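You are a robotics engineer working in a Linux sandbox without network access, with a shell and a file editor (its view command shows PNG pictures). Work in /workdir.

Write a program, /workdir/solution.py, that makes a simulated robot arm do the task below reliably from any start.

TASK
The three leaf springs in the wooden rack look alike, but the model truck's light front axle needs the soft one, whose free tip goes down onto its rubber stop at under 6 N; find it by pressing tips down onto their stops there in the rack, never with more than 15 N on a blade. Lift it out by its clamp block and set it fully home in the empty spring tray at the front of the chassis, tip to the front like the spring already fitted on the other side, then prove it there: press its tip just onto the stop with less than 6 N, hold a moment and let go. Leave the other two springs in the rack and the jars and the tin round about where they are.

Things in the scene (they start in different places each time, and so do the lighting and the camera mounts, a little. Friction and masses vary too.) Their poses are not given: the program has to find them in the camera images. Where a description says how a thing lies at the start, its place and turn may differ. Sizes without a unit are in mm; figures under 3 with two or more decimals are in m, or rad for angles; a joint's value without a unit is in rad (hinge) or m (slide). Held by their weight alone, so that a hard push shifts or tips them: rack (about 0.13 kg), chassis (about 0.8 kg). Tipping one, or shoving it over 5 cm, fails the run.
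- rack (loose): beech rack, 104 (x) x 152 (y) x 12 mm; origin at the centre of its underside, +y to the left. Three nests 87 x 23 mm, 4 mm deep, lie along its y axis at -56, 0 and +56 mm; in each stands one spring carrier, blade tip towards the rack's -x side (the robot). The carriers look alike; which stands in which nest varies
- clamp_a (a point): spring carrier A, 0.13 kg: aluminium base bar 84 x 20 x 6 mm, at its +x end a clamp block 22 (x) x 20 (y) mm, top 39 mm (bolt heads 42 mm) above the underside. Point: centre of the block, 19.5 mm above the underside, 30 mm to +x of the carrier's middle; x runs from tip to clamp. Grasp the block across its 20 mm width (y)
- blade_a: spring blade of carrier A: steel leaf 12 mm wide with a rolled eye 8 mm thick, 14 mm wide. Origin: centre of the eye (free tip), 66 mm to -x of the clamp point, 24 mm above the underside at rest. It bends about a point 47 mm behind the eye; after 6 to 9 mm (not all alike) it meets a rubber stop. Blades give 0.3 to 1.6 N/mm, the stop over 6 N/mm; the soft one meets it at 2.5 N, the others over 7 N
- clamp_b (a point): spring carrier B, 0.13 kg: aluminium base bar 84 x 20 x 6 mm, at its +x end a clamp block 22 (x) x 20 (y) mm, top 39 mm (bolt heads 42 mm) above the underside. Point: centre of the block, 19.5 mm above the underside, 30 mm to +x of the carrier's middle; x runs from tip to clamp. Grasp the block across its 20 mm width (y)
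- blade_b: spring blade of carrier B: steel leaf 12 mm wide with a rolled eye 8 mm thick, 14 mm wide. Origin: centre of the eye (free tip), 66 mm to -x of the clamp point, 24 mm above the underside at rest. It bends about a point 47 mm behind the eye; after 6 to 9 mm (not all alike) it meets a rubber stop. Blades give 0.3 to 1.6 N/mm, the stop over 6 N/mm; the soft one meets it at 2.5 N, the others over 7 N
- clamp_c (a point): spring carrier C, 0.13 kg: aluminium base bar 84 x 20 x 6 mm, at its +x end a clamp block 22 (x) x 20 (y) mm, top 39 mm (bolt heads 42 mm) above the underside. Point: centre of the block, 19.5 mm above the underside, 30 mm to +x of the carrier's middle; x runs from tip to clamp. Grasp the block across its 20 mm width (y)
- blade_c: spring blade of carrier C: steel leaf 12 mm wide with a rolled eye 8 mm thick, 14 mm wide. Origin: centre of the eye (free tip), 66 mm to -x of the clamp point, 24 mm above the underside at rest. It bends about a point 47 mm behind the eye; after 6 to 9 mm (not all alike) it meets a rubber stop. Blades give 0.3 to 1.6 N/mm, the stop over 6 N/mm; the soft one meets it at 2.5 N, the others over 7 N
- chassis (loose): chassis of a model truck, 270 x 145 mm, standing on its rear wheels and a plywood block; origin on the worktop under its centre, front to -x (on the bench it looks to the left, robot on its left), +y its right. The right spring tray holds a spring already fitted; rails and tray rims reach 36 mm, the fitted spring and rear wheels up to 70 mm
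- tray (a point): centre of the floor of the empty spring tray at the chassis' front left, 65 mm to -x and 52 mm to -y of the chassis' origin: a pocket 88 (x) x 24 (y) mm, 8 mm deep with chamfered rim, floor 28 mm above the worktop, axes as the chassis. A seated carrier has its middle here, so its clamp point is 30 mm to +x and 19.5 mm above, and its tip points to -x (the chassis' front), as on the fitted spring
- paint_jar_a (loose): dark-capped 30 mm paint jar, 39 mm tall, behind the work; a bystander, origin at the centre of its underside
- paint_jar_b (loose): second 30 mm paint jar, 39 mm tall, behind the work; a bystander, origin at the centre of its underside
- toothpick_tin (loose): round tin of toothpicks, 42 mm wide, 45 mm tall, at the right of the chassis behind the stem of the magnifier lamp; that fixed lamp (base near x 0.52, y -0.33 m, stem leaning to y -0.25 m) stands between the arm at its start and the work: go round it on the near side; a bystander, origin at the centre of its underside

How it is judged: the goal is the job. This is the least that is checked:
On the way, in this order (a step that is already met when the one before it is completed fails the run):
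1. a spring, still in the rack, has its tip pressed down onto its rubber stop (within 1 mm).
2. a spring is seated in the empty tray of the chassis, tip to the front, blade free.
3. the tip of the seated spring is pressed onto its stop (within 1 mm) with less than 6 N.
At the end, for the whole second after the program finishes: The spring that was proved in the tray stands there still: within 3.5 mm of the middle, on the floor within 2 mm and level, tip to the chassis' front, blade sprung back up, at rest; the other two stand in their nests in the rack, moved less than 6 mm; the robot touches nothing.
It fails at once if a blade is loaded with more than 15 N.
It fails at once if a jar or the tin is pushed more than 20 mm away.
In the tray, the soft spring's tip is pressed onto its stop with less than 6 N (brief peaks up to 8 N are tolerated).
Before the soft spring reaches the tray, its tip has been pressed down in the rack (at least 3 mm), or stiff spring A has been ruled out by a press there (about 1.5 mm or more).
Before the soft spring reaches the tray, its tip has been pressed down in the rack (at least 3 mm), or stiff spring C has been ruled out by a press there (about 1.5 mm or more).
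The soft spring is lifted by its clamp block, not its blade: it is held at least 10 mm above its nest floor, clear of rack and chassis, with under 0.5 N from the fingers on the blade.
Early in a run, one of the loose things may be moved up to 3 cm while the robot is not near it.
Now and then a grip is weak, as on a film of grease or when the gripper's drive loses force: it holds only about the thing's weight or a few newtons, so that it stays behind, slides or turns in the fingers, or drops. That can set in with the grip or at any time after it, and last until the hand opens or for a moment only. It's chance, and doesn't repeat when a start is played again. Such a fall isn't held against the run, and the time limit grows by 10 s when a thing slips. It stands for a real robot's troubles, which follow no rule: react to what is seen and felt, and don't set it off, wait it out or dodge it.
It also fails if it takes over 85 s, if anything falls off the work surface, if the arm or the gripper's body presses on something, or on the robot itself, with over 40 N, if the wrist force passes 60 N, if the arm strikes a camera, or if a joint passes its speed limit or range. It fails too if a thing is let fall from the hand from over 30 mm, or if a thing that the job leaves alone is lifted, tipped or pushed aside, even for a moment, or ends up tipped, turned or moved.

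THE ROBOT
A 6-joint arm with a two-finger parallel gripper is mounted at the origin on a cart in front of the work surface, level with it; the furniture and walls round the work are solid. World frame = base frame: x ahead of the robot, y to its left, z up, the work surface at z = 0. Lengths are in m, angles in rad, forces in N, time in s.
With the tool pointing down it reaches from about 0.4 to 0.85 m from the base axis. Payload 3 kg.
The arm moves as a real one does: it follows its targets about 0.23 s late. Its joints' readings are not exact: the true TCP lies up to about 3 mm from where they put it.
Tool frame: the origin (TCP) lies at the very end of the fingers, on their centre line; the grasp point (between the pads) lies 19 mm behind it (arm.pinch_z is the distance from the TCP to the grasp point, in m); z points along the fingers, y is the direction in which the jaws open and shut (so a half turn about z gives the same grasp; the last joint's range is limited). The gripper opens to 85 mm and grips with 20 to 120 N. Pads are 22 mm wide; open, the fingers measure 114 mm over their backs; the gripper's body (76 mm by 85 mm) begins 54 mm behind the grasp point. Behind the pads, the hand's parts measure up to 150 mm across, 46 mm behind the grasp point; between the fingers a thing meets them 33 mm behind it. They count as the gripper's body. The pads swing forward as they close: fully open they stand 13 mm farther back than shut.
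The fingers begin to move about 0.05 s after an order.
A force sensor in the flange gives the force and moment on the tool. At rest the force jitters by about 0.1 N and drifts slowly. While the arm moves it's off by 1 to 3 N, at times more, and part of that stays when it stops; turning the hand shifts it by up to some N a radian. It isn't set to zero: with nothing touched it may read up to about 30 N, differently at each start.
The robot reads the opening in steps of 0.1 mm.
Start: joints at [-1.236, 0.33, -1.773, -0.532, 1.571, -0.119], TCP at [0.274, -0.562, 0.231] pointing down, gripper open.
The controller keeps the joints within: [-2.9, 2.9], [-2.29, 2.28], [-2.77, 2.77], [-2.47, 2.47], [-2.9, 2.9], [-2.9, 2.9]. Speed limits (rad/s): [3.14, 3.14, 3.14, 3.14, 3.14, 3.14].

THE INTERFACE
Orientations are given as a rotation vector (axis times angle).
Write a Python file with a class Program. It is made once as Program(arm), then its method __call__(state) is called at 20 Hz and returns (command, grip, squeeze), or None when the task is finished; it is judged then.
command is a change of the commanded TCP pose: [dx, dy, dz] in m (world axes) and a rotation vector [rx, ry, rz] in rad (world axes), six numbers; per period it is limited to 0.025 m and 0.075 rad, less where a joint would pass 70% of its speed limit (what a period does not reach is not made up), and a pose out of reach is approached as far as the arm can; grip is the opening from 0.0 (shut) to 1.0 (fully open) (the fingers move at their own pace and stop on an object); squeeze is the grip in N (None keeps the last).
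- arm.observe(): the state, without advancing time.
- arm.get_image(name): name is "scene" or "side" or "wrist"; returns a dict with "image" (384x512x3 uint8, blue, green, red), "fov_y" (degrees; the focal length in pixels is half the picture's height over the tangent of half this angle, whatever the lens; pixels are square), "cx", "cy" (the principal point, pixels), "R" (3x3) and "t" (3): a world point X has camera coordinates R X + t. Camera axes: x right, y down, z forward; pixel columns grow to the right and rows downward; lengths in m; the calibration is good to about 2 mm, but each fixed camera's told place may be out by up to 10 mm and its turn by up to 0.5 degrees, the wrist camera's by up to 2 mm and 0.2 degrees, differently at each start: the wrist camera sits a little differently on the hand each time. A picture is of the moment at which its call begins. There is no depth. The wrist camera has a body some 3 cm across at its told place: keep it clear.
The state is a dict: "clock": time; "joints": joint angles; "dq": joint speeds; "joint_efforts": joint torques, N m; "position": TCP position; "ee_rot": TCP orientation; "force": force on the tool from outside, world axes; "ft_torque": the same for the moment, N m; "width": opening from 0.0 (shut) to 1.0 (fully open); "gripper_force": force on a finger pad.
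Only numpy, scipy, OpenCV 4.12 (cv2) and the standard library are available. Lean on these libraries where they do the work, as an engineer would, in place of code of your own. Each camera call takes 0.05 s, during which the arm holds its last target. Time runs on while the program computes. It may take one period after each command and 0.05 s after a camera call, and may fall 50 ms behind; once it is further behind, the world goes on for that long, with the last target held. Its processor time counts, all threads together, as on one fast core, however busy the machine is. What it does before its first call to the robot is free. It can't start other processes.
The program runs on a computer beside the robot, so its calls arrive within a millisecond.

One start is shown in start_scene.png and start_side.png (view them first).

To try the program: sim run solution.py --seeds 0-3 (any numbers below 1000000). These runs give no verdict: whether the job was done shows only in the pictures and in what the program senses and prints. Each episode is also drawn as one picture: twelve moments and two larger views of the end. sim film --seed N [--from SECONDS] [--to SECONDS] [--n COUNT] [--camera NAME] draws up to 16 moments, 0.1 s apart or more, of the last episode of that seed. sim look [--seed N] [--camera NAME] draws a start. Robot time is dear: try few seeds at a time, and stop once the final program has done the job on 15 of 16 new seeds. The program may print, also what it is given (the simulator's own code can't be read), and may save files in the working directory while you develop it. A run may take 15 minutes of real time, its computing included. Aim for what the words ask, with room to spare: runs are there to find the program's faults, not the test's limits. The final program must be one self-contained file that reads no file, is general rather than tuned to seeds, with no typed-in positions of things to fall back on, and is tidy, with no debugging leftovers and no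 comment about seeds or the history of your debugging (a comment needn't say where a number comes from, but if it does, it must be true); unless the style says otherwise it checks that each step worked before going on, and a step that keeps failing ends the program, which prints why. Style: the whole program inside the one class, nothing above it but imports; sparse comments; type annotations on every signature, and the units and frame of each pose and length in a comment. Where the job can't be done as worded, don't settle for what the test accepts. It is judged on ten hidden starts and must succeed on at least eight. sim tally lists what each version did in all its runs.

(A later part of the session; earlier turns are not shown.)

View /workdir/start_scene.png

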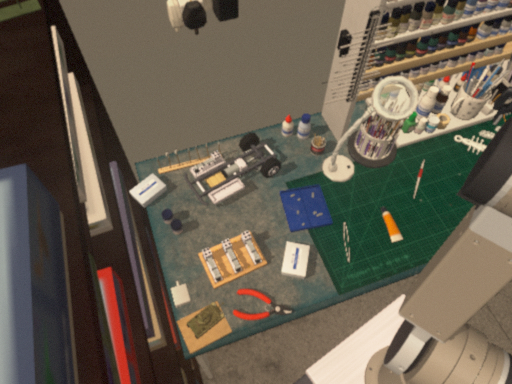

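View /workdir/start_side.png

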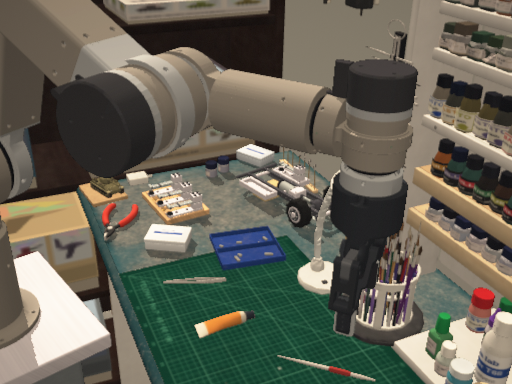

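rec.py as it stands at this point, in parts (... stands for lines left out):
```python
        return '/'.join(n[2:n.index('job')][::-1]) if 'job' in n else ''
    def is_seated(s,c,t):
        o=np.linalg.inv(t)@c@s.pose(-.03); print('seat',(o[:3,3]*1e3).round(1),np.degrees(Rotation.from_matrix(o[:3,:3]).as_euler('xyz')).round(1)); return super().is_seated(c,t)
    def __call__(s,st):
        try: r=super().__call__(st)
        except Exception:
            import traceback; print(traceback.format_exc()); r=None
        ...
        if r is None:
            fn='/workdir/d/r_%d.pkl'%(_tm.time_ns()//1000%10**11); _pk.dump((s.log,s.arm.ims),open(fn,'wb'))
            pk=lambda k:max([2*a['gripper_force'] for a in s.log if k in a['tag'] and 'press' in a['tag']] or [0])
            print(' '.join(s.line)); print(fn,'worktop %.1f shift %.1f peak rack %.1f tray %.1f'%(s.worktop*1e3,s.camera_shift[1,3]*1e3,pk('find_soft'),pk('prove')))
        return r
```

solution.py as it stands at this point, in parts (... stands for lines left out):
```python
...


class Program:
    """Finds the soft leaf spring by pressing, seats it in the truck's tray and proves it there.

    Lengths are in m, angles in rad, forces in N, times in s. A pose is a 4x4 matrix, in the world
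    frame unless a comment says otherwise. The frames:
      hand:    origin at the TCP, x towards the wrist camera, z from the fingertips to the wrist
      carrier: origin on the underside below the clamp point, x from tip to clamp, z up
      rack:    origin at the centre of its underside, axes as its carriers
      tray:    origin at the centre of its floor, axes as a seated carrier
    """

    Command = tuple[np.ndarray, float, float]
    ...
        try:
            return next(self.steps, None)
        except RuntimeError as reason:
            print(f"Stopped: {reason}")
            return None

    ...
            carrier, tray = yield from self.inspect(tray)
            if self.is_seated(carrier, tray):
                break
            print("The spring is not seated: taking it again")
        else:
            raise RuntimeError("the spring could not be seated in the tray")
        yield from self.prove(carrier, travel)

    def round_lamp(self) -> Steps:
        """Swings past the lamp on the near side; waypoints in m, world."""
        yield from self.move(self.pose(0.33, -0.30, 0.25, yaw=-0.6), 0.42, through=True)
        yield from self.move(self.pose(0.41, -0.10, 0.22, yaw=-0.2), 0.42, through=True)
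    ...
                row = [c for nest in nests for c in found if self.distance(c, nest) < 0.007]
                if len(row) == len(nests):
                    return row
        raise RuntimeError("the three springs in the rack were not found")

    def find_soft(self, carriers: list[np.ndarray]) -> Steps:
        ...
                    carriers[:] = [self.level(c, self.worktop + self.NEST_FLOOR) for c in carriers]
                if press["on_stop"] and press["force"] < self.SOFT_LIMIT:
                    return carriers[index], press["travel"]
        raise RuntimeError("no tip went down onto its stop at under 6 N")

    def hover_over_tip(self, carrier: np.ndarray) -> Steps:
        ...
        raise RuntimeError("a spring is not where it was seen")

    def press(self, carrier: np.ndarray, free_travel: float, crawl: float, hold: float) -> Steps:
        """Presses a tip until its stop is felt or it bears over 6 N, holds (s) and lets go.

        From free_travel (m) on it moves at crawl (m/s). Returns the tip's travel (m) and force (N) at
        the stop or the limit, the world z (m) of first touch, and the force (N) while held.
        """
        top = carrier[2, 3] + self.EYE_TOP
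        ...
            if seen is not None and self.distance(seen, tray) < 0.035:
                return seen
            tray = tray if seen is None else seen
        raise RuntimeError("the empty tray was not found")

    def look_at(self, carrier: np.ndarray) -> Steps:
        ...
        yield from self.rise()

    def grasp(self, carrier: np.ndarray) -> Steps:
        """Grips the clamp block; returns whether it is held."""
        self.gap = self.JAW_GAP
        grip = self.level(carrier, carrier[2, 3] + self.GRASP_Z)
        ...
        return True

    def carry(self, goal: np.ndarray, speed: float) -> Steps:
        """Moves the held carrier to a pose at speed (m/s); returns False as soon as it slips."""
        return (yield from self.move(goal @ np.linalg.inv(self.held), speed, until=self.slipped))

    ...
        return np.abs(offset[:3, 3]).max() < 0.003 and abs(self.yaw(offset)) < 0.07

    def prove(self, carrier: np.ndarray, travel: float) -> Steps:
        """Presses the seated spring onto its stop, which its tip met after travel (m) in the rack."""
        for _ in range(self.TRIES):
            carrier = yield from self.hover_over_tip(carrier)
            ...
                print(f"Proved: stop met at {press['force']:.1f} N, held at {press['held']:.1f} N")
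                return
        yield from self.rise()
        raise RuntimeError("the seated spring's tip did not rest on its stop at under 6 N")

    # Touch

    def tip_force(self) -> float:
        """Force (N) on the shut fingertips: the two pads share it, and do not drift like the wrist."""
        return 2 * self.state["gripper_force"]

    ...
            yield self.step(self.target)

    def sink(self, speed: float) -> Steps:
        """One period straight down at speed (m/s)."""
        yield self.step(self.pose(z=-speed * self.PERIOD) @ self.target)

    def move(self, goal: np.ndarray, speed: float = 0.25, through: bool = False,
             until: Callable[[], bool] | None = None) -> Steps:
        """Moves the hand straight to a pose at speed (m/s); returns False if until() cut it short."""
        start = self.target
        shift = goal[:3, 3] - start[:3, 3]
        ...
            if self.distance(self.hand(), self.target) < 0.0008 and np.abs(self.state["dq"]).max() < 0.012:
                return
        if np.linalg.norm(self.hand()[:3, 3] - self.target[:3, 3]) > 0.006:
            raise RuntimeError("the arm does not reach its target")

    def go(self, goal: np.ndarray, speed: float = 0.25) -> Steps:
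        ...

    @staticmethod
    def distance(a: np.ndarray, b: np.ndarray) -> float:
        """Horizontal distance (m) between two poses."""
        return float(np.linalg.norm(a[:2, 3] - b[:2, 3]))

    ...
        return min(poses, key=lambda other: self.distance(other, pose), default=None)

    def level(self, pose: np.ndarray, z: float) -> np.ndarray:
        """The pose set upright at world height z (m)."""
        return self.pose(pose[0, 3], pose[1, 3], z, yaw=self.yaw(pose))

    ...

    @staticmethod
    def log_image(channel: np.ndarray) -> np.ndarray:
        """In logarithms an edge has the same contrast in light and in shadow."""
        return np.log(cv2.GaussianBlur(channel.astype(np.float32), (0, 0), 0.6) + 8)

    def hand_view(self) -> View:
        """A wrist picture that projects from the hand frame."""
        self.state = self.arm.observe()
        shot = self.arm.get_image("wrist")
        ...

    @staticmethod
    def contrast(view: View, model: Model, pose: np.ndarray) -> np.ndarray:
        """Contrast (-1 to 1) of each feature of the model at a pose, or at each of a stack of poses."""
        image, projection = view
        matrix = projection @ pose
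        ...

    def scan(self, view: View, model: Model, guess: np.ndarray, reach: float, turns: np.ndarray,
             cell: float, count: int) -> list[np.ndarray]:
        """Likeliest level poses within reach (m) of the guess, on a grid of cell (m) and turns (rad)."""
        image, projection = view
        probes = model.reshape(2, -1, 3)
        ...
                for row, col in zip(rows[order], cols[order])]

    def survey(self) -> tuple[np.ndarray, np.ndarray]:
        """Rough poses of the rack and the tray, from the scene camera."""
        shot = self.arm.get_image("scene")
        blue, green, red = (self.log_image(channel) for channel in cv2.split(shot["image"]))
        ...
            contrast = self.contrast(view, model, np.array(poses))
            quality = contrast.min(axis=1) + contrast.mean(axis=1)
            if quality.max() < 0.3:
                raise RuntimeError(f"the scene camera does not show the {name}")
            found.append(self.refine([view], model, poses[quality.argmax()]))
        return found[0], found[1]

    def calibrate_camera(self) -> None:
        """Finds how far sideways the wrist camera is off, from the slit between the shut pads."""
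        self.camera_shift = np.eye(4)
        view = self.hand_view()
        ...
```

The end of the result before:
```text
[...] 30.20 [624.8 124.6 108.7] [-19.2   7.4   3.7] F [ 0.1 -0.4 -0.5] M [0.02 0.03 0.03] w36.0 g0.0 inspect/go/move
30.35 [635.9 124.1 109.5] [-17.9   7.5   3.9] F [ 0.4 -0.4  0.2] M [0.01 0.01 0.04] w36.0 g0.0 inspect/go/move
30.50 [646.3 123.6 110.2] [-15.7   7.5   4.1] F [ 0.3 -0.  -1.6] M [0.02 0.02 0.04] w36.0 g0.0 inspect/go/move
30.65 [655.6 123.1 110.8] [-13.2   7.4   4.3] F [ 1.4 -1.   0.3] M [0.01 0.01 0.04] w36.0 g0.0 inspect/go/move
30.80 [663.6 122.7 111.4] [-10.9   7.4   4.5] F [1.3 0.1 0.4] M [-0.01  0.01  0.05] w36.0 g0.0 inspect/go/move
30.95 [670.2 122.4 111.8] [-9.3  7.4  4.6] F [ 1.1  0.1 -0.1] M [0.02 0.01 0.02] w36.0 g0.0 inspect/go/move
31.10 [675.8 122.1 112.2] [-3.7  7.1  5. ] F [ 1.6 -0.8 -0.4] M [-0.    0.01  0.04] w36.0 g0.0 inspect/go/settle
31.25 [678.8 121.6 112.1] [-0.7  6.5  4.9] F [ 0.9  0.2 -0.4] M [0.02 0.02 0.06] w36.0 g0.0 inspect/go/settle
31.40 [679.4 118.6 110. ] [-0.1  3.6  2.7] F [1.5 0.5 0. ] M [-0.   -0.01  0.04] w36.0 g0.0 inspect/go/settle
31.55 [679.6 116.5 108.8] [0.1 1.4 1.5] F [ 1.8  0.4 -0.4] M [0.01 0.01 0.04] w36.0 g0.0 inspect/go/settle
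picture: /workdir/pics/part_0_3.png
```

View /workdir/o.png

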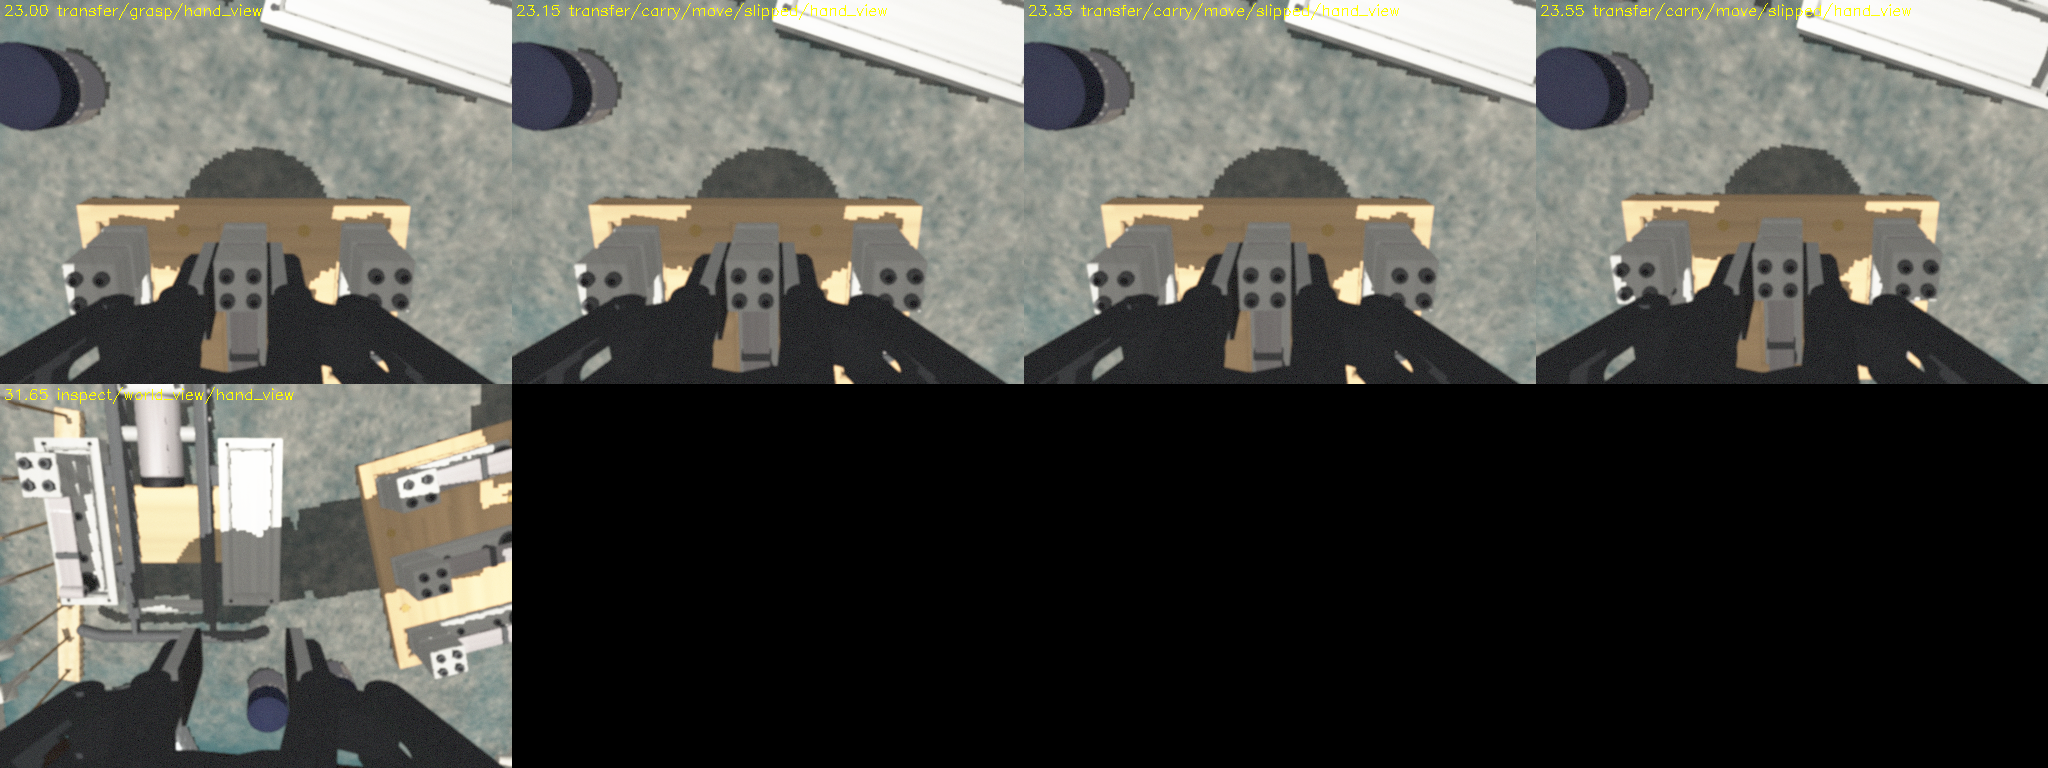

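```bash
cd /workdir; cat > solution.py <<'E'
from collections.abc import Callable, Generator, Sequence
from typing import Any, NamedTuple

import cv2
import numpy as np
from scipy.ndimage import map_coordinates
from scipy.optimize import minimize
from scipy.spatial.transform import Rotation


class Program:
    """Finds the soft leaf spring by pressing, seats it in the truck's tray and proves it there.

    Lengths are in m, angles in rad, forces in N, times in s. A pose is a 4x4 matrix in the world
    frame unless a comment says otherwise; in `a @ self.pose(...)` the offset is in a's frame.
      hand:    origin at the TCP, x towards the wrist camera, z from the fingertips to the wrist
      carrier: origin on the underside below the clamp point, x from tip to clamp, z up
      rack:    origin at the centre of its underside, axes as its carriers
      tray:    origin at the centre of its floor, axes as a seated carrier
    """

    Command = tuple[np.ndarray, float, float]
    Steps = Generator[Command, None, Any]
    # A log image and the 3x4 projection of points (m, world or hand frame) into it.
    View = tuple[np.ndarray, np.ndarray]
    # Probes (m, the thing's own frame) either side of its edges: [bright/dark, feature, sample, xyz].
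    Model = np.ndarray

    class Press(NamedTuple):
        on_stop: bool
        force: float  # N on meeting the stop, or on giving up
        travel: float  # m the tip had gone down by then
        touch: float  # m, world z of the TCP at first touch
        held: float  # N at the end of the hold

    PERIOD = 0.05  # s
    STROKE = 0.085  # m between the pads, fully open
    FLIP = np.diag([1.0, -1.0, -1.0])  # tool axes in the hand frame

    NEST_Y = (-0.056, 0.0, 0.056)  # m, rack frame
    NEST_FLOOR = 0.008  # m above the worktop
    TRAY_FLOOR = 0.028  # m above the worktop
    RIM = 0.008  # m, z in the tray frame
    CLAMP_X = 0.030  # m, x of a clamp in the rack or tray frame
    FITTED_Y = 0.104  # m, tray frame: the spring already fitted
    BASE_ENDS = np.array([(-0.072, 0, 0, 1), (0.012, 0, 0, 1)]).T  # m, carrier frame
    EYE_TOP = 0.028  # m, z in the carrier frame
    BOLT_Z = 0.0408  # m, carrier frame: middle of the bolt heads
    PRESS_X = -0.068  # m, carrier frame: the TCP when pressing the eye
    GRASP_Z = 0.014  # m, carrier frame: the TCP when gripping
    PINCH_Z = 0.027  # m, carrier frame: middle of the gripped faces
    CARRY_Z = 0.058  # m above the worktop: underside of a carried carrier
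    CLEAR_Z = 0.100  # m, world: a TCP clear of all the work
    JAW_GAP = 0.036  # m between the pads, open round a clamp block

    SQUEEZE = 50.0  # N
    SOFT_LIMIT = 6.0  # N
    TRIES = 3

    def __init__(self, arm: Any) -> None:
        self.arm = arm
        self.make_models()
        self.state = arm.observe()
        self.target = self.hand()  # commanded pose of the hand
        self.gap = 0.0  # m between the pads, as ordered
        self.worktop = 0.0  # m, world z of the worktop as the arm feels it
        self.camera_shift = np.eye(4)  # hand frame: from true to as the wrist camera sees it
        self.height_error = 0.0  # m, world z: triangulated minus felt
        self.held = np.eye(4)  # hand frame: pose of the held carrier
        self.held_error: np.ndarray | None = None  # hand frame: from that pose to the one seen
        self.firm = True
        self.ticks = 0
        self.steps = self.job()

    def __call__(self, state: dict[str, Any]) -> Command | None:
        self.state = state
        try:
            return next(self.steps, None)
        except RuntimeError as reason:
            print(f"Stopped: {reason}")
            return None

    # The job

    def job(self) -> Steps:
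        rack, tray = self.survey()
        yield from self.round_lamp()
        row = yield from self.find_row(rack @ self.pose(self.CLAMP_X, 0, self.NEST_FLOOR))
        soft, travel = yield from self.find_soft(row)
        tray = yield from self.find_tray(tray)
        yield from self.visit(row, soft, self.look_in_nest)
        carrier = row.pop(soft)
        for _ in range(self.TRIES + 1):
            last = yield from self.transfer(carrier, tray)
            fitted = tray @ self.pose(self.CLAMP_X, self.FITTED_Y)
            carrier, tray = yield from self.inspect(last, tray, row + [fitted])
            if self.is_seated(carrier, tray):
                yield from self.prove(self.level(carrier, tray[2, 3]), travel)
                return
            print("The spring is not seated: taking it again")
        raise RuntimeError("the spring could not be seated in the tray")

    def round_lamp(self) -> Steps:
        """Swings past the lamp on the near side; waypoints in m, world."""
        yield from self.move(self.pose(0.33, -0.30, 0.25, yaw=-0.6), 0.42, through=True)
        yield from self.move(self.pose(0.41, -0.10, 0.22, yaw=-0.2), 0.42, through=True)

    def find_row(self, middle: np.ndarray) -> Steps:
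        """Returns the poses of the rack's three carriers, given roughly the middle one's."""
        yield from self.rise()
        for attempt in range(self.TRIES):
            yield from self.go(middle @ self.pose(-0.04, 0, 0.11 + 0.04 * attempt))
            self.calibrate_camera()
            found = self.carriers_in(self.world_view(), middle, 0.11, 0.5)
            for centre in found:
                nests = [centre @ self.pose(0, y) for y in self.NEST_Y]
                row = [seen for nest in nests for seen in found if self.distance(seen, nest) < 0.008]
                if len(row) == len(nests):
                    return row
        raise RuntimeError("the three springs in the rack were not found")

    def visit(self, row: list[np.ndarray], nest: int, look: Callable[[np.ndarray], Steps]) -> Steps:
        """Updates a carrier's pose by a close look, and the whole row's if the rack has moved."""
        for _ in range(self.TRIES):
            seen = yield from look(row[nest])
            if seen is not None:
                row[nest] = seen
                return
            row[:] = yield from self.find_row(row[1])
        raise RuntimeError("a spring in the rack is not where it was seen")

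    def find_soft(self, row: list[np.ndarray]) -> Steps:
        """Returns the soft spring's nest and its tip's travel (m) to the stop."""
        for nest in 2 * list(range(len(row))):
            yield from self.visit(row, nest, self.hover_over_tip)
            press = yield from self.press(row[nest], 0.0055, 0.001, 0.0)
            print(f"Nest {nest}: {press.force:.1f} N at {press.travel * 1000:.1f} mm, "
                  f"{'on' if press.on_stop else 'short of'} the stop")
            if press.travel > 0.002:
                floor = press.touch - self.EYE_TOP
                self.worktop = floor - self.NEST_FLOOR
                row[:] = [self.level(carrier, floor) for carrier in row]
            if press.on_stop and press.force < 0.75 * self.SOFT_LIMIT:
                return nest, press.travel
        raise RuntimeError("no tip went down onto its stop at under 6 N")

    def hover_over_tip(self, carrier: np.ndarray) -> Steps:
        """Brings the shut fingers over a blade's eye; returns the carrier's pose if it is there."""
        self.gap = 0.0
        hover = carrier @ self.pose(self.PRESS_X, 0, self.EYE_TOP + 0.012)
        if self.target[2, 3] > hover[2, 3] + 0.01:
            yield from self.move(hover @ self.pose(z=0.03))
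        yield from self.go(hover, 0.15)
        return self.carrier_at(self.world_view(), carrier)

    def press(self, carrier: np.ndarray, free_travel: float, crawl: float, hold: float) -> Steps:
        """Presses a tip until its stop is felt or it bears over 6 N, holds (s) and lets go.

        Beyond free_travel (m) it moves at crawl (m/s). Returns a Press.
        """
        touch = top = carrier[2, 3] + self.EYE_TOP  # m, world z
        yield from self.go(self.level(carrier @ self.pose(self.PRESS_X), top + 0.005), 0.05)
        wrist_zero = self.state["force"][2]
        samples = []  # force (N) and world z (m) over the first 4 mm of bending
        stiffness = np.inf  # N/m
        while True:
            z, force = self.state["position"][2], self.tip_force()
            if force > 0.06 and (not samples or samples[0][1] - z < 0.004):
                samples.append((force, z))
                touch = samples[0][1]
                if touch - z > 0.0015:
                    slope, touch = np.polyfit(*np.transpose(samples), 1)
                    stiffness = -1 / slope
            travel = touch - z if samples else 0.0
            on_stop = travel > 0.004 and force > 1.1 * stiffness * travel + 0.3
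            blocked = self.state["force"][2] - wrist_zero > force + 5
            missed = travel > 0.011 or (not samples and z < top - 0.005)
            if on_stop or force > self.SOFT_LIMIT + 0.2 or blocked or missed:
                break
            yield from self.sink(np.clip((free_travel - travel) / 0.45, crawl, 0.006))
        yield from self.wait(hold)
        held = self.tip_force()
        yield from self.move(self.level(self.target, top + 0.012), 0.05)
        yield from self.wait(0.2)
        return self.Press(on_stop, stiffness * travel if on_stop else force, travel, touch, held)

    def find_tray(self, tray: np.ndarray) -> Steps:
        """Returns the empty tray's pose, given it roughly."""
        tray = self.level(tray, self.worktop + self.TRAY_FLOOR)
        yield from self.rise()
        for attempt in range(self.TRIES):
            yield from self.go(tray @ self.pose(-0.04, 0, 0.08 + 0.03 * attempt))
            seen = self.tray_in(self.world_view(), tray)
            if seen is not None:
                if self.distance(seen, tray) < 0.012:
                    return seen
                tray = seen
        raise RuntimeError("the empty tray was not found")

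    def look_in_nest(self, carrier: np.ndarray) -> Steps:
        """Returns the carrier's pose if it is there; its known height calibrates the triangulation."""
        self.gap = self.JAW_GAP
        yield from self.go(carrier @ self.pose(-0.06, 0, 0.09))
        view = self.world_view()
        seen = self.carrier_at(view, carrier)
        if seen is not None:
            located = yield from self.triangulate(view, seen)
            self.height_error += located[2, 3] - seen[2, 3]
        return seen

    def triangulate(self, first: View, carrier: np.ndarray) -> Steps:
        """Takes a second view from over the clamp; returns the carrier's pose with height and tilt."""
        yield from self.go(self.level(carrier, max(carrier[2, 3] + 0.07, self.CLEAR_Z - 0.02)))
        views = [first, self.world_view()]
        tilts = np.array([self.pose(z=self.BOLT_Z, pitch=pitch) @ self.pose(z=-self.BOLT_Z)
                          for pitch in np.arange(-0.3, 0.31, 0.03)])
        poses = (self.along_sight(first, carrier, np.arange(-0.015, 0.0151, 0.001))[:, None] @ tilts)
        pose = self.refine(views, self.carrier_model, self.best(views, self.carrier_model, poses), range(6))
        return self.pose(z=-self.height_error) @ pose

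    def transfer(self, carrier: np.ndarray, tray: np.ndarray) -> Steps:
        """Takes the carrier to the tray, or back if it slips early; returns its last known pose."""
        if (yield from self.grasp(carrier)):
            origin, seat = self.level(carrier, carrier[2, 3]), tray @ self.pose(self.CLAMP_X)
            height = self.worktop + self.CARRY_Z
            if (yield from self.carry(self.level(origin, height), 0.08)):
                if (yield from self.carry(self.level(seat, height), 0.2)) and not self.tray_below(tray):
                    seat = (yield from self.find_tray(tray)) @ self.pose(self.CLAMP_X)
            if not self.firm and self.distance(self.hand(), origin) < self.distance(self.hand(), seat):
                seat = origin
            yield from self.set_down(seat)
            carrier = self.hand() @ self.held
        self.gap = self.JAW_GAP
        yield from self.wait(0.4)
        yield from self.rise()
        return carrier

    def grasp(self, carrier: np.ndarray) -> Steps:
        """Grips the clamp block; returns whether it is held."""
        block = carrier @ self.pose(z=self.PINCH_Z)
        grip = self.level(block, block[2, 3] - self.PINCH_Z + self.GRASP_Z)
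        yield from self.go(grip @ self.pose(z=0.036))
        zero = self.state["force"][2]

        def bumped() -> bool:
            return self.state["force"][2] - zero > 6

        if not (yield from self.move(grip, 0.05, until=bumped)):
            return False
        yield from self.settle()
        self.gap = 0.0
        yield from self.wait(0.45)
        if not self.holding():
            return False
        x, _, z = (np.linalg.inv(self.hand()) @ carrier)[:3, 3]  # m, hand frame
        self.held, self.firm = self.pose(x, 0, z, pitch=-np.arcsin(carrier[2, 0])), True
        seen = self.carrier_in_hand(self.hand_view())
        if seen is None:
            return False
        if self.held_error is None:
            self.held_error = seen @ np.linalg.inv(self.held)
        self.held = np.linalg.inv(self.held_error) @ seen
        return True

    def carry(self, goal: np.ndarray, speed: float) -> Steps:
        """Moves the held carrier to a pose at speed (m/s); returns False as soon as it slips."""
        if self.firm:
            hand = goal @ np.linalg.inv(self.held)
        else:
            # A loose carrier levels itself about the pads as it lands, so the hand stays upright.
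            pinch_x = (self.held @ self.pose(z=self.PINCH_Z))[0, 3]  # m, hand frame
            hand = goal @ self.pose(-pinch_x, 0, -(self.held @ self.BASE_ENDS)[2].min())
        return (yield from self.move(hand, speed, until=self.slipped))

    def end_heights(self, seat: np.ndarray) -> np.ndarray:
        """Heights (m) of the two ends of the held carrier's base above a seat."""
        return (self.hand() @ self.held @ self.BASE_ENDS)[2] - seat[2, 3]

    def set_down(self, seat: np.ndarray) -> Steps:
        """Brings the held carrier over a seat and lowers it until it rests there."""
        for _ in range(2):
            for _ in range(8):
                if not self.holding():
                    return
                if self.distance(self.target, seat) > 0.02:
                    yield from self.carry(self.level(seat, self.worktop + self.CARRY_Z), 0.2)
                elif not self.firm and self.end_heights(seat).min() < self.RIM:
                    break
                elif (yield from self.carry(seat @ self.pose(z=self.RIM + 0.003), 0.06)):
                    yield from self.settle()
                    break
            yield from self.lower(seat)
            if np.ptp(self.end_heights(seat)) < 0.008:
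                return
            # It is tilted and the grip has come back: level it with the wrist.
            self.firm = True

    def lower(self, seat: np.ndarray) -> Steps:
        zero = self.state["force"][2]
        while self.holding() and self.state["force"][2] - zero < 3.0:
            self.slipped()
            low, high = np.sort(self.end_heights(seat))
            if high < (-0.004 if self.firm else 0.0015) or self.target[2, 3] < seat[2, 3] + self.RIM:
                return
            yield from self.sink(np.clip((low - 0.0005) / 0.45, 0.002 if self.firm else 0.005, 0.008))

    def inspect(self, last: np.ndarray, tray: np.ndarray, others: list[np.ndarray]) -> Steps:
        """Looks round the soft carrier's last known pose; returns its pose and the tray's."""
        guess = self.level(last, self.worktop + self.RIM * 2)
        for back, height, reach in ((0.065, 0.095, 0.07), (0.02, 0.13, 0.12), (0.1, 0.15, 0.16)):  # m
            yield from self.go(guess @ self.pose(-back, 0, height))
            view = self.world_view()
            found = [seen for seen in self.carriers_in(view, guess, reach, np.pi, 0.024)
                     if min(self.distance(seen, other) for other in others) > 0.016]
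            if found:
                seen = self.tray_in(view, tray) if self.distance(last, tray) < 0.04 else None
                carrier = yield from self.triangulate(view, found[0])
                return carrier, tray if seen is None else seen
        raise RuntimeError("the soft spring is not to be seen standing upright where it left the hand")

    def is_seated(self, carrier: np.ndarray, tray: np.ndarray) -> bool:
        middle = np.linalg.inv(tray) @ carrier @ self.pose(-self.CLAMP_X, 0, self.PINCH_Z)  # tray frame
        ends = (carrier @ self.BASE_ENDS)[2] - tray[2, 3]
        return np.abs(middle[:2, 3]).max() < 0.003 and ends.mean() < 0.0022 and abs(self.yaw(middle)) < 0.1

    def prove(self, carrier: np.ndarray, travel: float) -> Steps:
        """Presses the seated spring onto its stop, which its tip met after travel (m) in the rack."""
        for _ in range(self.TRIES):
            seen = yield from self.hover_over_tip(carrier)
            press = yield from self.press(carrier if seen is None else seen, travel - 0.0003, 0.0004, 1.0)
            if press.on_stop and press.force < press.held < self.SOFT_LIMIT:
                break
        else:
            yield from self.rise()
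            raise RuntimeError("the seated spring's tip did not rest on its stop at under 6 N")
        yield from self.rise()
        yield from self.settle()
        if self.carrier_at(self.world_view(), carrier) is None:
            raise RuntimeError("the spring did not stay in the tray")
        print(f"Proved: stop met at {press.force:.1f} N, held at {press.held:.1f} N")

    # Touch

    def tip_force(self) -> float:
        """Force (N) on the shut fingertips: the two pads share it, and do not drift like the wrist."""
        return 2 * self.state["gripper_force"]

    def holding(self) -> bool:
        return 0.016 < self.state["width"] * self.STROKE < 0.025

    def slipped(self) -> bool:
        """Whether the grip has just gone weak or the carrier has moved in it; updates its pose."""
        self.ticks += 1
        slip = not self.holding() or (self.firm and self.state["gripper_force"] < self.SQUEEZE / 4)
        if self.holding() and self.ticks % 3 == 0:
            view, expected = self.hand_view(), self.held_error @ self.held
            if self.contrast(view, self.carrier_model, expected).min() < 0.25:
                seen = self.carrier_in_hand(view)
                if seen is None:
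                    slip |= self.firm
                elif np.abs((seen - expected) @ self.BASE_ENDS).max() > 0.002:
                    self.held, slip = np.linalg.inv(self.held_error) @ seen, True
        if slip and self.firm:
            print("The grip is slipping")
            self.firm = False
        return slip

    # Motion

    def step(self, goal: np.ndarray) -> Command:
        turn = Rotation.from_matrix(goal[:3, :3] @ self.target[:3, :3].T).as_rotvec()
        change = np.r_[goal[:3, 3] - self.target[:3, 3], turn]
        self.target = goal
        return change, self.gap / self.STROKE, self.SQUEEZE

    def wait(self, duration: float) -> Steps:
        for _ in range(round(duration / self.PERIOD)):
            yield self.step(self.target)

    def sink(self, speed: float) -> Steps:
        """One period straight down at speed (m/s)."""
        yield self.step(self.pose(z=-speed * self.PERIOD) @ self.target)

    def move(self, goal: np.ndarray, speed: float = 0.25, through: bool = False,
             until: Callable[[], bool] | None = None) -> Steps:
        """Moves the hand straight to a pose at speed (m/s); returns False if until() cut it short."""
        start = self.target
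        shift = goal[:3, 3] - start[:3, 3]
        turn = Rotation.from_matrix(goal[:3, :3] @ start[:3, :3].T).as_rotvec()
        duration = max(np.linalg.norm(shift) / speed, np.linalg.norm(turn) / 1.3)
        ease = 0.0 if through else 0.4
        count = int(duration * (1 + ease) / self.PERIOD) + 1
        for phase in np.linspace(0, 1, count + 1)[1:]:
            if until is not None and until():
                return False
            share = phase - ease * np.sin(2 * np.pi * phase) / (2 * np.pi)
            pose = self.pose(*(start[:3, 3] + share * shift))
            pose[:3, :3] = Rotation.from_rotvec(share * turn).as_matrix() @ start[:3, :3]
            yield self.step(pose)
        return True

    def settle(self) -> Steps:
        for _ in range(30):
            yield self.step(self.target)
            if self.distance(self.hand(), self.target) < 0.0008 and np.abs(self.state["dq"]).max() < 0.012:
                return
        if np.linalg.norm(self.hand()[:3, 3] - self.target[:3, 3]) > 0.006:
            raise RuntimeError("the arm does not reach its target")

    def go(self, goal: np.ndarray, speed: float = 0.25) -> Steps:
        yield from self.move(goal, speed)
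        yield from self.settle()

    def rise(self) -> Steps:
        if self.target[2, 3] < self.CLEAR_Z:
            yield from self.move(self.pose(z=self.CLEAR_Z - self.target[2, 3]) @ self.target, 0.15)

    # Geometry

    @staticmethod
    def pose(x: float = 0.0, y: float = 0.0, z: float = 0.0,
             roll: float = 0.0, pitch: float = 0.0, yaw: float = 0.0) -> np.ndarray:
        """An offset (m) and turn (rad): in the world frame, or in that of the pose it follows."""
        matrix = np.eye(4)
        matrix[:3, :3] = Rotation.from_euler("xyz", (roll, pitch, yaw)).as_matrix()
        matrix[:3, 3] = x, y, z
        return matrix

    @staticmethod
    def yaw(pose: np.ndarray) -> float:
        return float(np.arctan2(pose[1, 0], pose[0, 0]))

    @staticmethod
    def distance(a: np.ndarray, b: np.ndarray) -> float:
        """Horizontal distance (m) between two poses."""
        return float(np.linalg.norm(a[:2, 3] - b[:2, 3]))

    def level(self, pose: np.ndarray, z: float) -> np.ndarray:
        """The pose set upright at world height z (m)."""
        return self.pose(pose[0, 3], pose[1, 3], z, yaw=self.yaw(pose))

    def hand(self) -> np.ndarray:
        matrix = self.pose(*self.state["position"])
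        matrix[:3, :3] = Rotation.from_rotvec(self.state["ee_rot"]).as_matrix() @ self.FLIP
        return matrix

    # Vision

    def make_models(self) -> None:
        """All lengths here are in m, in the frame of the thing modelled."""
        turn = np.linspace(0, 2 * np.pi, 12, endpoint=False)
        ring = np.c_[np.cos(turn), np.sin(turn), 0 * turn]
        corners = np.array([(1, 1), (1, -1), (-1, -1), (-1, 1)])

        def spots(x: float, y: float, z: float, radius: float) -> list[np.ndarray]:
            return [np.stack([(i * x, j * y, z) + ring * (radius + side) for side in (0.0008, -0.0008)])
                    for i, j in corners]

        def edge(a: Sequence[float], b: Sequence[float], to_bright: Sequence[float]) -> np.ndarray:
            line = np.linspace(a, b, 2 * len(ring) + 1)[1::2]
            return np.stack([line + to_bright, line - to_bright])

        def plate(x: float, y: float, z: float, inset: float) -> list[np.ndarray]:
            points = np.c_[corners * (x, y), [z] * 4]
            inward = inset * np.array([(-1, 0, 0), (0, 1, 0), (1, 0, 0), (0, -1, 0)])
            return [edge(points[i], points[(i + 1) % 4], inward[i]) for i in range(4)]

        # A carrier shows four dark bolt heads and a dark band across its blade.
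        band = np.concatenate(plate(0.0018, 0.0065, 0.0255, -0.0008), axis=1) + (-0.044, 0, 0)
        band = band[:, [2, 4, 7, 9, 16, 19, 26, 28, 31, 33, 40, 43]]
        self.carrier_model = np.stack(spots(0.0054, 0.005, self.BOLT_Z, 0.0027) + [band], axis=1)
        # The tray shows its bright outline and four rivets.
        rivets = spots(0.0475, 0.0131, self.RIM, 0.0011)
        self.tray_model = np.stack(plate(0.0507, 0.0187, self.RIM, 0.0009) + rivets, axis=1)
        self.far_tray_model = np.stack(plate(0.0507, 0.0187, self.RIM, 0.004), axis=1)
        # From afar the carriers hide the rack's back edge and leave stripes of wood between them.
        stripes = [edge((-0.03, y, 0.012), (0.03, y, 0.012), (0, side, 0))
                   for y, side in ((0.042, -0.014), (0.014, 0.014), (-0.014, -0.014), (-0.042, 0.014))]
        self.far_rack_model = np.stack(plate(0.052, 0.076, 0.012, 0.004)[1:] + stripes, axis=1)
        self.slit_model = np.stack([edge((0.011, y, 0.002), (0.011, y, 0.022), (0, y / 2, 0))
                                    for y in (0.0013, -0.0013)], axis=1)
        # Poses (hand frame) to which a held carrier can slide and turn.
        self.held_poses = np.array([self.pose(x, 0, z, pitch=pitch) @ self.pose(z=-self.BOLT_Z)
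                                    for x in np.arange(-0.016, 0.0081, 0.001)
                                    for z in np.arange(0.002, 0.0341, 0.002)
                                    for pitch in np.arange(-0.56, 0.3, 0.04)])

    @staticmethod
    def projection(shot: dict[str, Any]) -> np.ndarray:
        focal = shot["image"].shape[0] / 2 / np.tan(np.radians(shot["fov_y"]) / 2)
        lens = np.array([[focal, 0, shot["cx"]], [0, focal, shot["cy"]], [0, 0, 1]])
        return lens @ np.c_[shot["R"], shot["t"]]

    @staticmethod
    def log_image(channel: np.ndarray) -> np.ndarray:
        """In logarithms an edge has the same contrast in light and in shadow."""
        return np.log(cv2.GaussianBlur(channel.astype(np.float32), (0, 0), 0.6) + 8)

    def hand_view(self) -> View:
        """A wrist picture that projects from the hand frame."""
        self.state = self.arm.observe()
        shot = self.arm.get_image("wrist")
        return self.log_image(shot["image"][..., 1]), self.projection(shot) @ self.hand() @ self.camera_shift

    def world_view(self) -> View:
        image, projection = self.hand_view()
        return image, projection @ np.linalg.inv(self.hand())

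    @staticmethod
    def contrast(view: View, model: Model, pose: np.ndarray) -> np.ndarray:
        """Contrast (-1 to 1) of each feature of the model at a pose, or at each of a stack of poses."""
        image, projection = view
        matrix = projection @ pose
        u, v, w = np.moveaxis(matrix[..., :3] @ model.reshape(-1, 3).T + matrix[..., 3:], -2, 0)
        order = 2 if pose.ndim == 2 else 1
        value = map_coordinates(image, (v / w, u / w), order=order, prefilter=False, cval=np.nan)
        bright, dark = np.moveaxis(value.reshape(pose.shape[:-2] + model.shape[:-1]), -3, 0)
        return np.tanh(np.nan_to_num(bright - dark)).mean(axis=-1)

    def best(self, views: Sequence[View], model: Model, poses: np.ndarray) -> np.ndarray:
        poses = poses.reshape(-1, 4, 4)
        return poses[sum(self.contrast(view, model, poses).mean(axis=1) for view in views).argmax()]

    def refine(self, views: Sequence[View], model: Model, pose: np.ndarray,
               axes: Sequence[int] = (0, 1, 5)) -> np.ndarray:
        """Fits the model to the views, varying the given arguments of pose()."""
        units = np.diag([0.001, 0.001, 0.001, 0.03, 0.03, 0.03])[list(axes)]  # m and rad

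        def cost(change: np.ndarray) -> float:
            moved = pose @ self.pose(*(change @ units))
            return -np.mean([self.contrast(view, model, moved) for view in views])

        fit = minimize(cost, np.zeros(len(axes)), method="BFGS", options={"gtol": 3e-4, "maxiter": 30, "eps": 1e-3})
        return pose @ self.pose(*(fit.x @ units))

    def scan(self, view: View, model: Model, guess: np.ndarray, reach: float, turns: np.ndarray,
             cell: float) -> np.ndarray:
        """Likeliest level poses within reach (m) of the guess, on a grid of cell (m) and turns (rad)."""
        image, projection = view
        probes = model.reshape(2, -1, 3)
        height = probes[..., 2].max()  # m, model frame
        probes = probes[:, probes[0, :, 2] == height, :2]
        margin = int(np.linalg.norm(probes, axis=-1).max() / cell) + 3
        half = int(reach / cell)
        origin = -(half + margin) * cell
        grid = np.array([[cell, 0, origin], [0, cell, origin], [0, 0, height], [0, 0, 1]])
        plan = cv2.warpPerspective(image, projection @ guess @ grid, (2 * (half + margin) + 1,) * 2,
                                   flags=cv2.INTER_LINEAR | cv2.WARP_INVERSE_MAP,
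                                   borderMode=cv2.BORDER_REPLICATE)
        scores = []
        for turn in turns:
            template = np.zeros((2 * margin + 1,) * 2, np.float32)
            cells = np.rint(probes @ self.pose(yaw=turn)[:2, :2].T / cell).astype(int) + margin
            np.add.at(template, (cells[..., 1], cells[..., 0]), [[1], [-1]])
            scores.append(cv2.matchTemplate(plan, template, cv2.TM_CCORR))
        peak = np.max(scores, axis=0)
        rows, cols = np.nonzero(peak == cv2.dilate(peak, np.ones((7, 7), np.uint8)))
        order = np.argsort(-peak[rows, cols])[:30]
        return np.array([guess @ self.pose((col - half) * cell, (row - half) * cell,
                                           yaw=turns[np.argmax([score[row, col] for score in scores])])
                         for row, col in zip(rows[order], cols[order])])

    def survey(self) -> list[np.ndarray]:
        """Rough poses of the rack and the tray, from the scene camera."""
        shot = self.arm.get_image("scene")
        blue, green, red = (self.log_image(channel) for channel in cv2.split(shot["image"]))
        beech = np.clip(np.minimum(red - blue, 2 * (green - blue)), 0.1, 0.6)
        ahead = self.pose(0.6)  # m, world: the middle of the arm's reach, all of which is searched
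        found = []
        for name, image, model, centre in (
                ("rack", beech, self.far_rack_model, ahead),
                ("empty tray", blue, self.far_tray_model, ahead @ self.pose(z=self.TRAY_FLOOR, yaw=-np.pi / 2))):
            view = (image, self.projection(shot))
            poses = self.scan(view, model, centre, 0.28, np.radians(np.arange(-40, 41, 4)), 0.002)
            contrast = self.contrast(view, model, poses)
            quality = contrast.min(axis=1) + contrast.mean(axis=1)
            if quality.max() < 0.25:
                raise RuntimeError(f"the scene camera does not show the {name}")
            found.append(self.refine([view], model, poses[quality.argmax()]))
        return found

    def calibrate_camera(self) -> None:
        """Finds how far sideways the wrist camera is off, from the slit between the shut pads."""
        view = self.hand_view()
        shifts = np.array([self.pose(0, y) for y in np.arange(-0.005, 0.005, 0.0001)])
        shift = self.best([view], self.slit_model, shifts)
        if self.state["width"] < 0.01 and self.contrast(view, self.slit_model, shift).min() > 0.2:
            self.camera_shift = self.camera_shift @ shift

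    def along_sight(self, view: View, carrier: np.ndarray, rises: np.ndarray) -> np.ndarray:
        """The carrier's pose raised by each of rises (m, world z) along the sight line to its bolts."""
        camera = -np.linalg.solve(view[1][:, :3], view[1][:, 3])
        sight = camera - (carrier @ self.pose(z=self.BOLT_Z))[:3, 3]
        return np.array([self.pose(*(sight * rise / sight[2])) @ carrier for rise in rises])

    def is_carrier(self, view: View, pose: np.ndarray) -> bool:
        *bolts, band = self.contrast(view, self.carrier_model, pose)
        return min(bolts) > 0.25 and np.mean(bolts) > 0.35 and band > 0.15

    def carriers_in(self, view: View, guess: np.ndarray, reach: float, turn: float,
                    rise: float = 0.0) -> list[np.ndarray]:
        """Carriers within reach (m), turn (rad) and rise (m, world z) of the guess, clearest first."""
        model = self.carrier_model
        headings = np.array([self.pose(yaw=angle) for angle in np.arange(-turn, turn, 0.025)])
        bolt_turns = np.linspace(-1, 1, 11) * min(turn, np.pi / 4)
        found = []
        for pose in self.scan(view, model, guess, reach, bolt_turns, 0.0006):
            if self.contrast(view, model, pose)[:4].min() < 0.15:
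                continue
            pose = self.pose(*pose[:3, 3], yaw=self.yaw(guess))
            poses = self.along_sight(view, pose, np.arange(-rise, rise + 0.001, 0.004))[:, None] @ headings
            pose = self.refine([view], model, self.best([view], model, poses), (0, 1, 2, 3, 5) if rise else (0, 1, 5))
            if self.is_carrier(view, pose):
                found.append(pose)
        clarity = [self.contrast(view, model, pose).mean() for pose in found]
        return [found[index] for index in np.argsort(clarity)[::-1]]

    def carrier_at(self, view: View, expected: np.ndarray) -> np.ndarray | None:
        """The pose of a carrier within 4 mm of the expected one."""
        found = self.carriers_in(view, expected, 0.01, 0.2)
        return next((seen for seen in found if self.distance(seen, expected) < 0.004), None)

    def carrier_in_hand(self, view: View) -> np.ndarray | None:
        """The held carrier's pose (hand frame) as the wrist camera sees it."""
        pose = self.best([view], self.carrier_model[:, :, ::3], self.held_poses)
        pose = self.refine([view], self.carrier_model, pose, (0, 2, 4))
        return pose if self.is_carrier(view, pose) else None

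    def tray_in(self, view: View, guess: np.ndarray) -> np.ndarray | None:
        model = self.tray_model
        poses = self.scan(view, model, guess, 0.05, np.radians(np.arange(-18, 18.1, 1.5)), 0.0008)
        pose = self.refine([view], model, self.best([view], model, poses))
        return pose if np.sort(self.contrast(view, model, pose))[1] > 0.1 else None

    def tray_below(self, tray: np.ndarray) -> bool:
        """Whether the tray's two rivets that show past the held carrier are within 1.5 mm of their place."""
        view, rivets = self.world_view(), self.tray_model[:, 4:6]
        offsets = np.linspace(-0.0015, 0.0015, 7)  # m, tray frame
        poses = tray @ np.array([self.pose(x, y) for x in offsets for y in offsets])
        return self.contrast(view, rivets, poses).min(axis=1).max() > 0.15
E
python3 - <<'E'
s=open('/workdir/rec.py').read()
s=s.replace("    def __call__(s,st):\n","""    def tray_below(s,t):
        r=super().tray_below(t)
        if not r: print('tray_below false')
        return r
    def __call__(s,st):
""").replace("worktop %.1f shift","herr %.1f worktop %.1f shift").replace("%(s.worktop*1e3,","%(s.height_error*1e3,s.worktop*1e3,").replace("        return r\nE","X")
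s=s.rstrip()[:-len("return r")]+"return s.fault(st,r)\n    def fault(s,st,r): return r\n"
open('/workdir/rec.py','w').write(s)
E
cat solution.py rec.py > t.py; sim run t.py --seeds 3,11,12 | grep -v drawn
```

```text
seed 3: ran (45.83 s, 0.28 s of it while the program computed)
  peaks (forces smoothed over 0.04 s; joint_speed as a share of its limit): {'wrist_N': 6.89, 'joint_speed': 0.4}
  printed:
    Nest 0: 6.3 N at 4.4 mm, short of the stop
    Nest 1: 2.4 N at 7.6 mm, on the stop
    seat [1.1 0.5 0.7] [-0.3  0.4 -0.1]
    Proved: stop met at 2.4 N, held at 4.5 N
    round_lamp@0.0 find_row@1.3 find_soft@3.4 find_tray@15.3 visit@19.2 transfer@23.1 inspect@35.0 prove@37.2 @44.5
    /workdir/d/r_24347463087.pkl herr 0.9 worktop -0.8 shift 1.3 peak rack 6.7 tray 4.5
seed 11: ran (57.21 s, 0.16 s of it while the program computed)
  peaks (forces smoothed over 0.04 s; joint_speed as a share of its limit): {'wrist_N': 7.46, 'joint_speed': 0.35}
  printed:
    Nest 0: 6.4 N at 4.5 mm, short of the stop
    Nest 1: 6.2 N at 6.9 mm, short of the stop
    Nest 2: 2.4 N at 7.6 mm, on the stop
    seat [ 0.7 -0.2  0.7] [-1.   0.9 -0.4]
    Proved: stop met at 2.4 N, held at 4.4 N
    round_lamp@0.0 find_row@1.2 find_soft@3.5 find_tray@21.0 visit@24.6 transfer@27.9 inspect@39.4 prove@41.5 @55.9
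    /workdir/d/r_24371618711.pkl herr -1.0 worktop -0.6 shift 0.6 peak rack 6.9 tray 7.3
seed 12: ran (40.05 s, 0.15 s of it while the program computed)
  peaks (forces smoothed over 0.04 s; joint_speed as a share of its limit): {'wrist_N': 4.27, 'joint_speed': 0.38}
  printed:
    Nest 0: 2.4 N at 7.5 mm, on the stop
    seat [0.9 0.  0.4] [-0.3  0.5 -0.4]
    Proved: stop met at 2.4 N, held at 4.2 N
    round_lamp@0.0 find_row@1.2 find_soft@3.5 find_tray@10.8 visit@14.3 transfer@17.7 inspect@28.8 prove@30.8 @38.6
    /workdir/d/r_24341094768.pkl herr 1.5 worktop -0.9 shift 1.6 peak rack 3.8 tray 4.2
3 run
```

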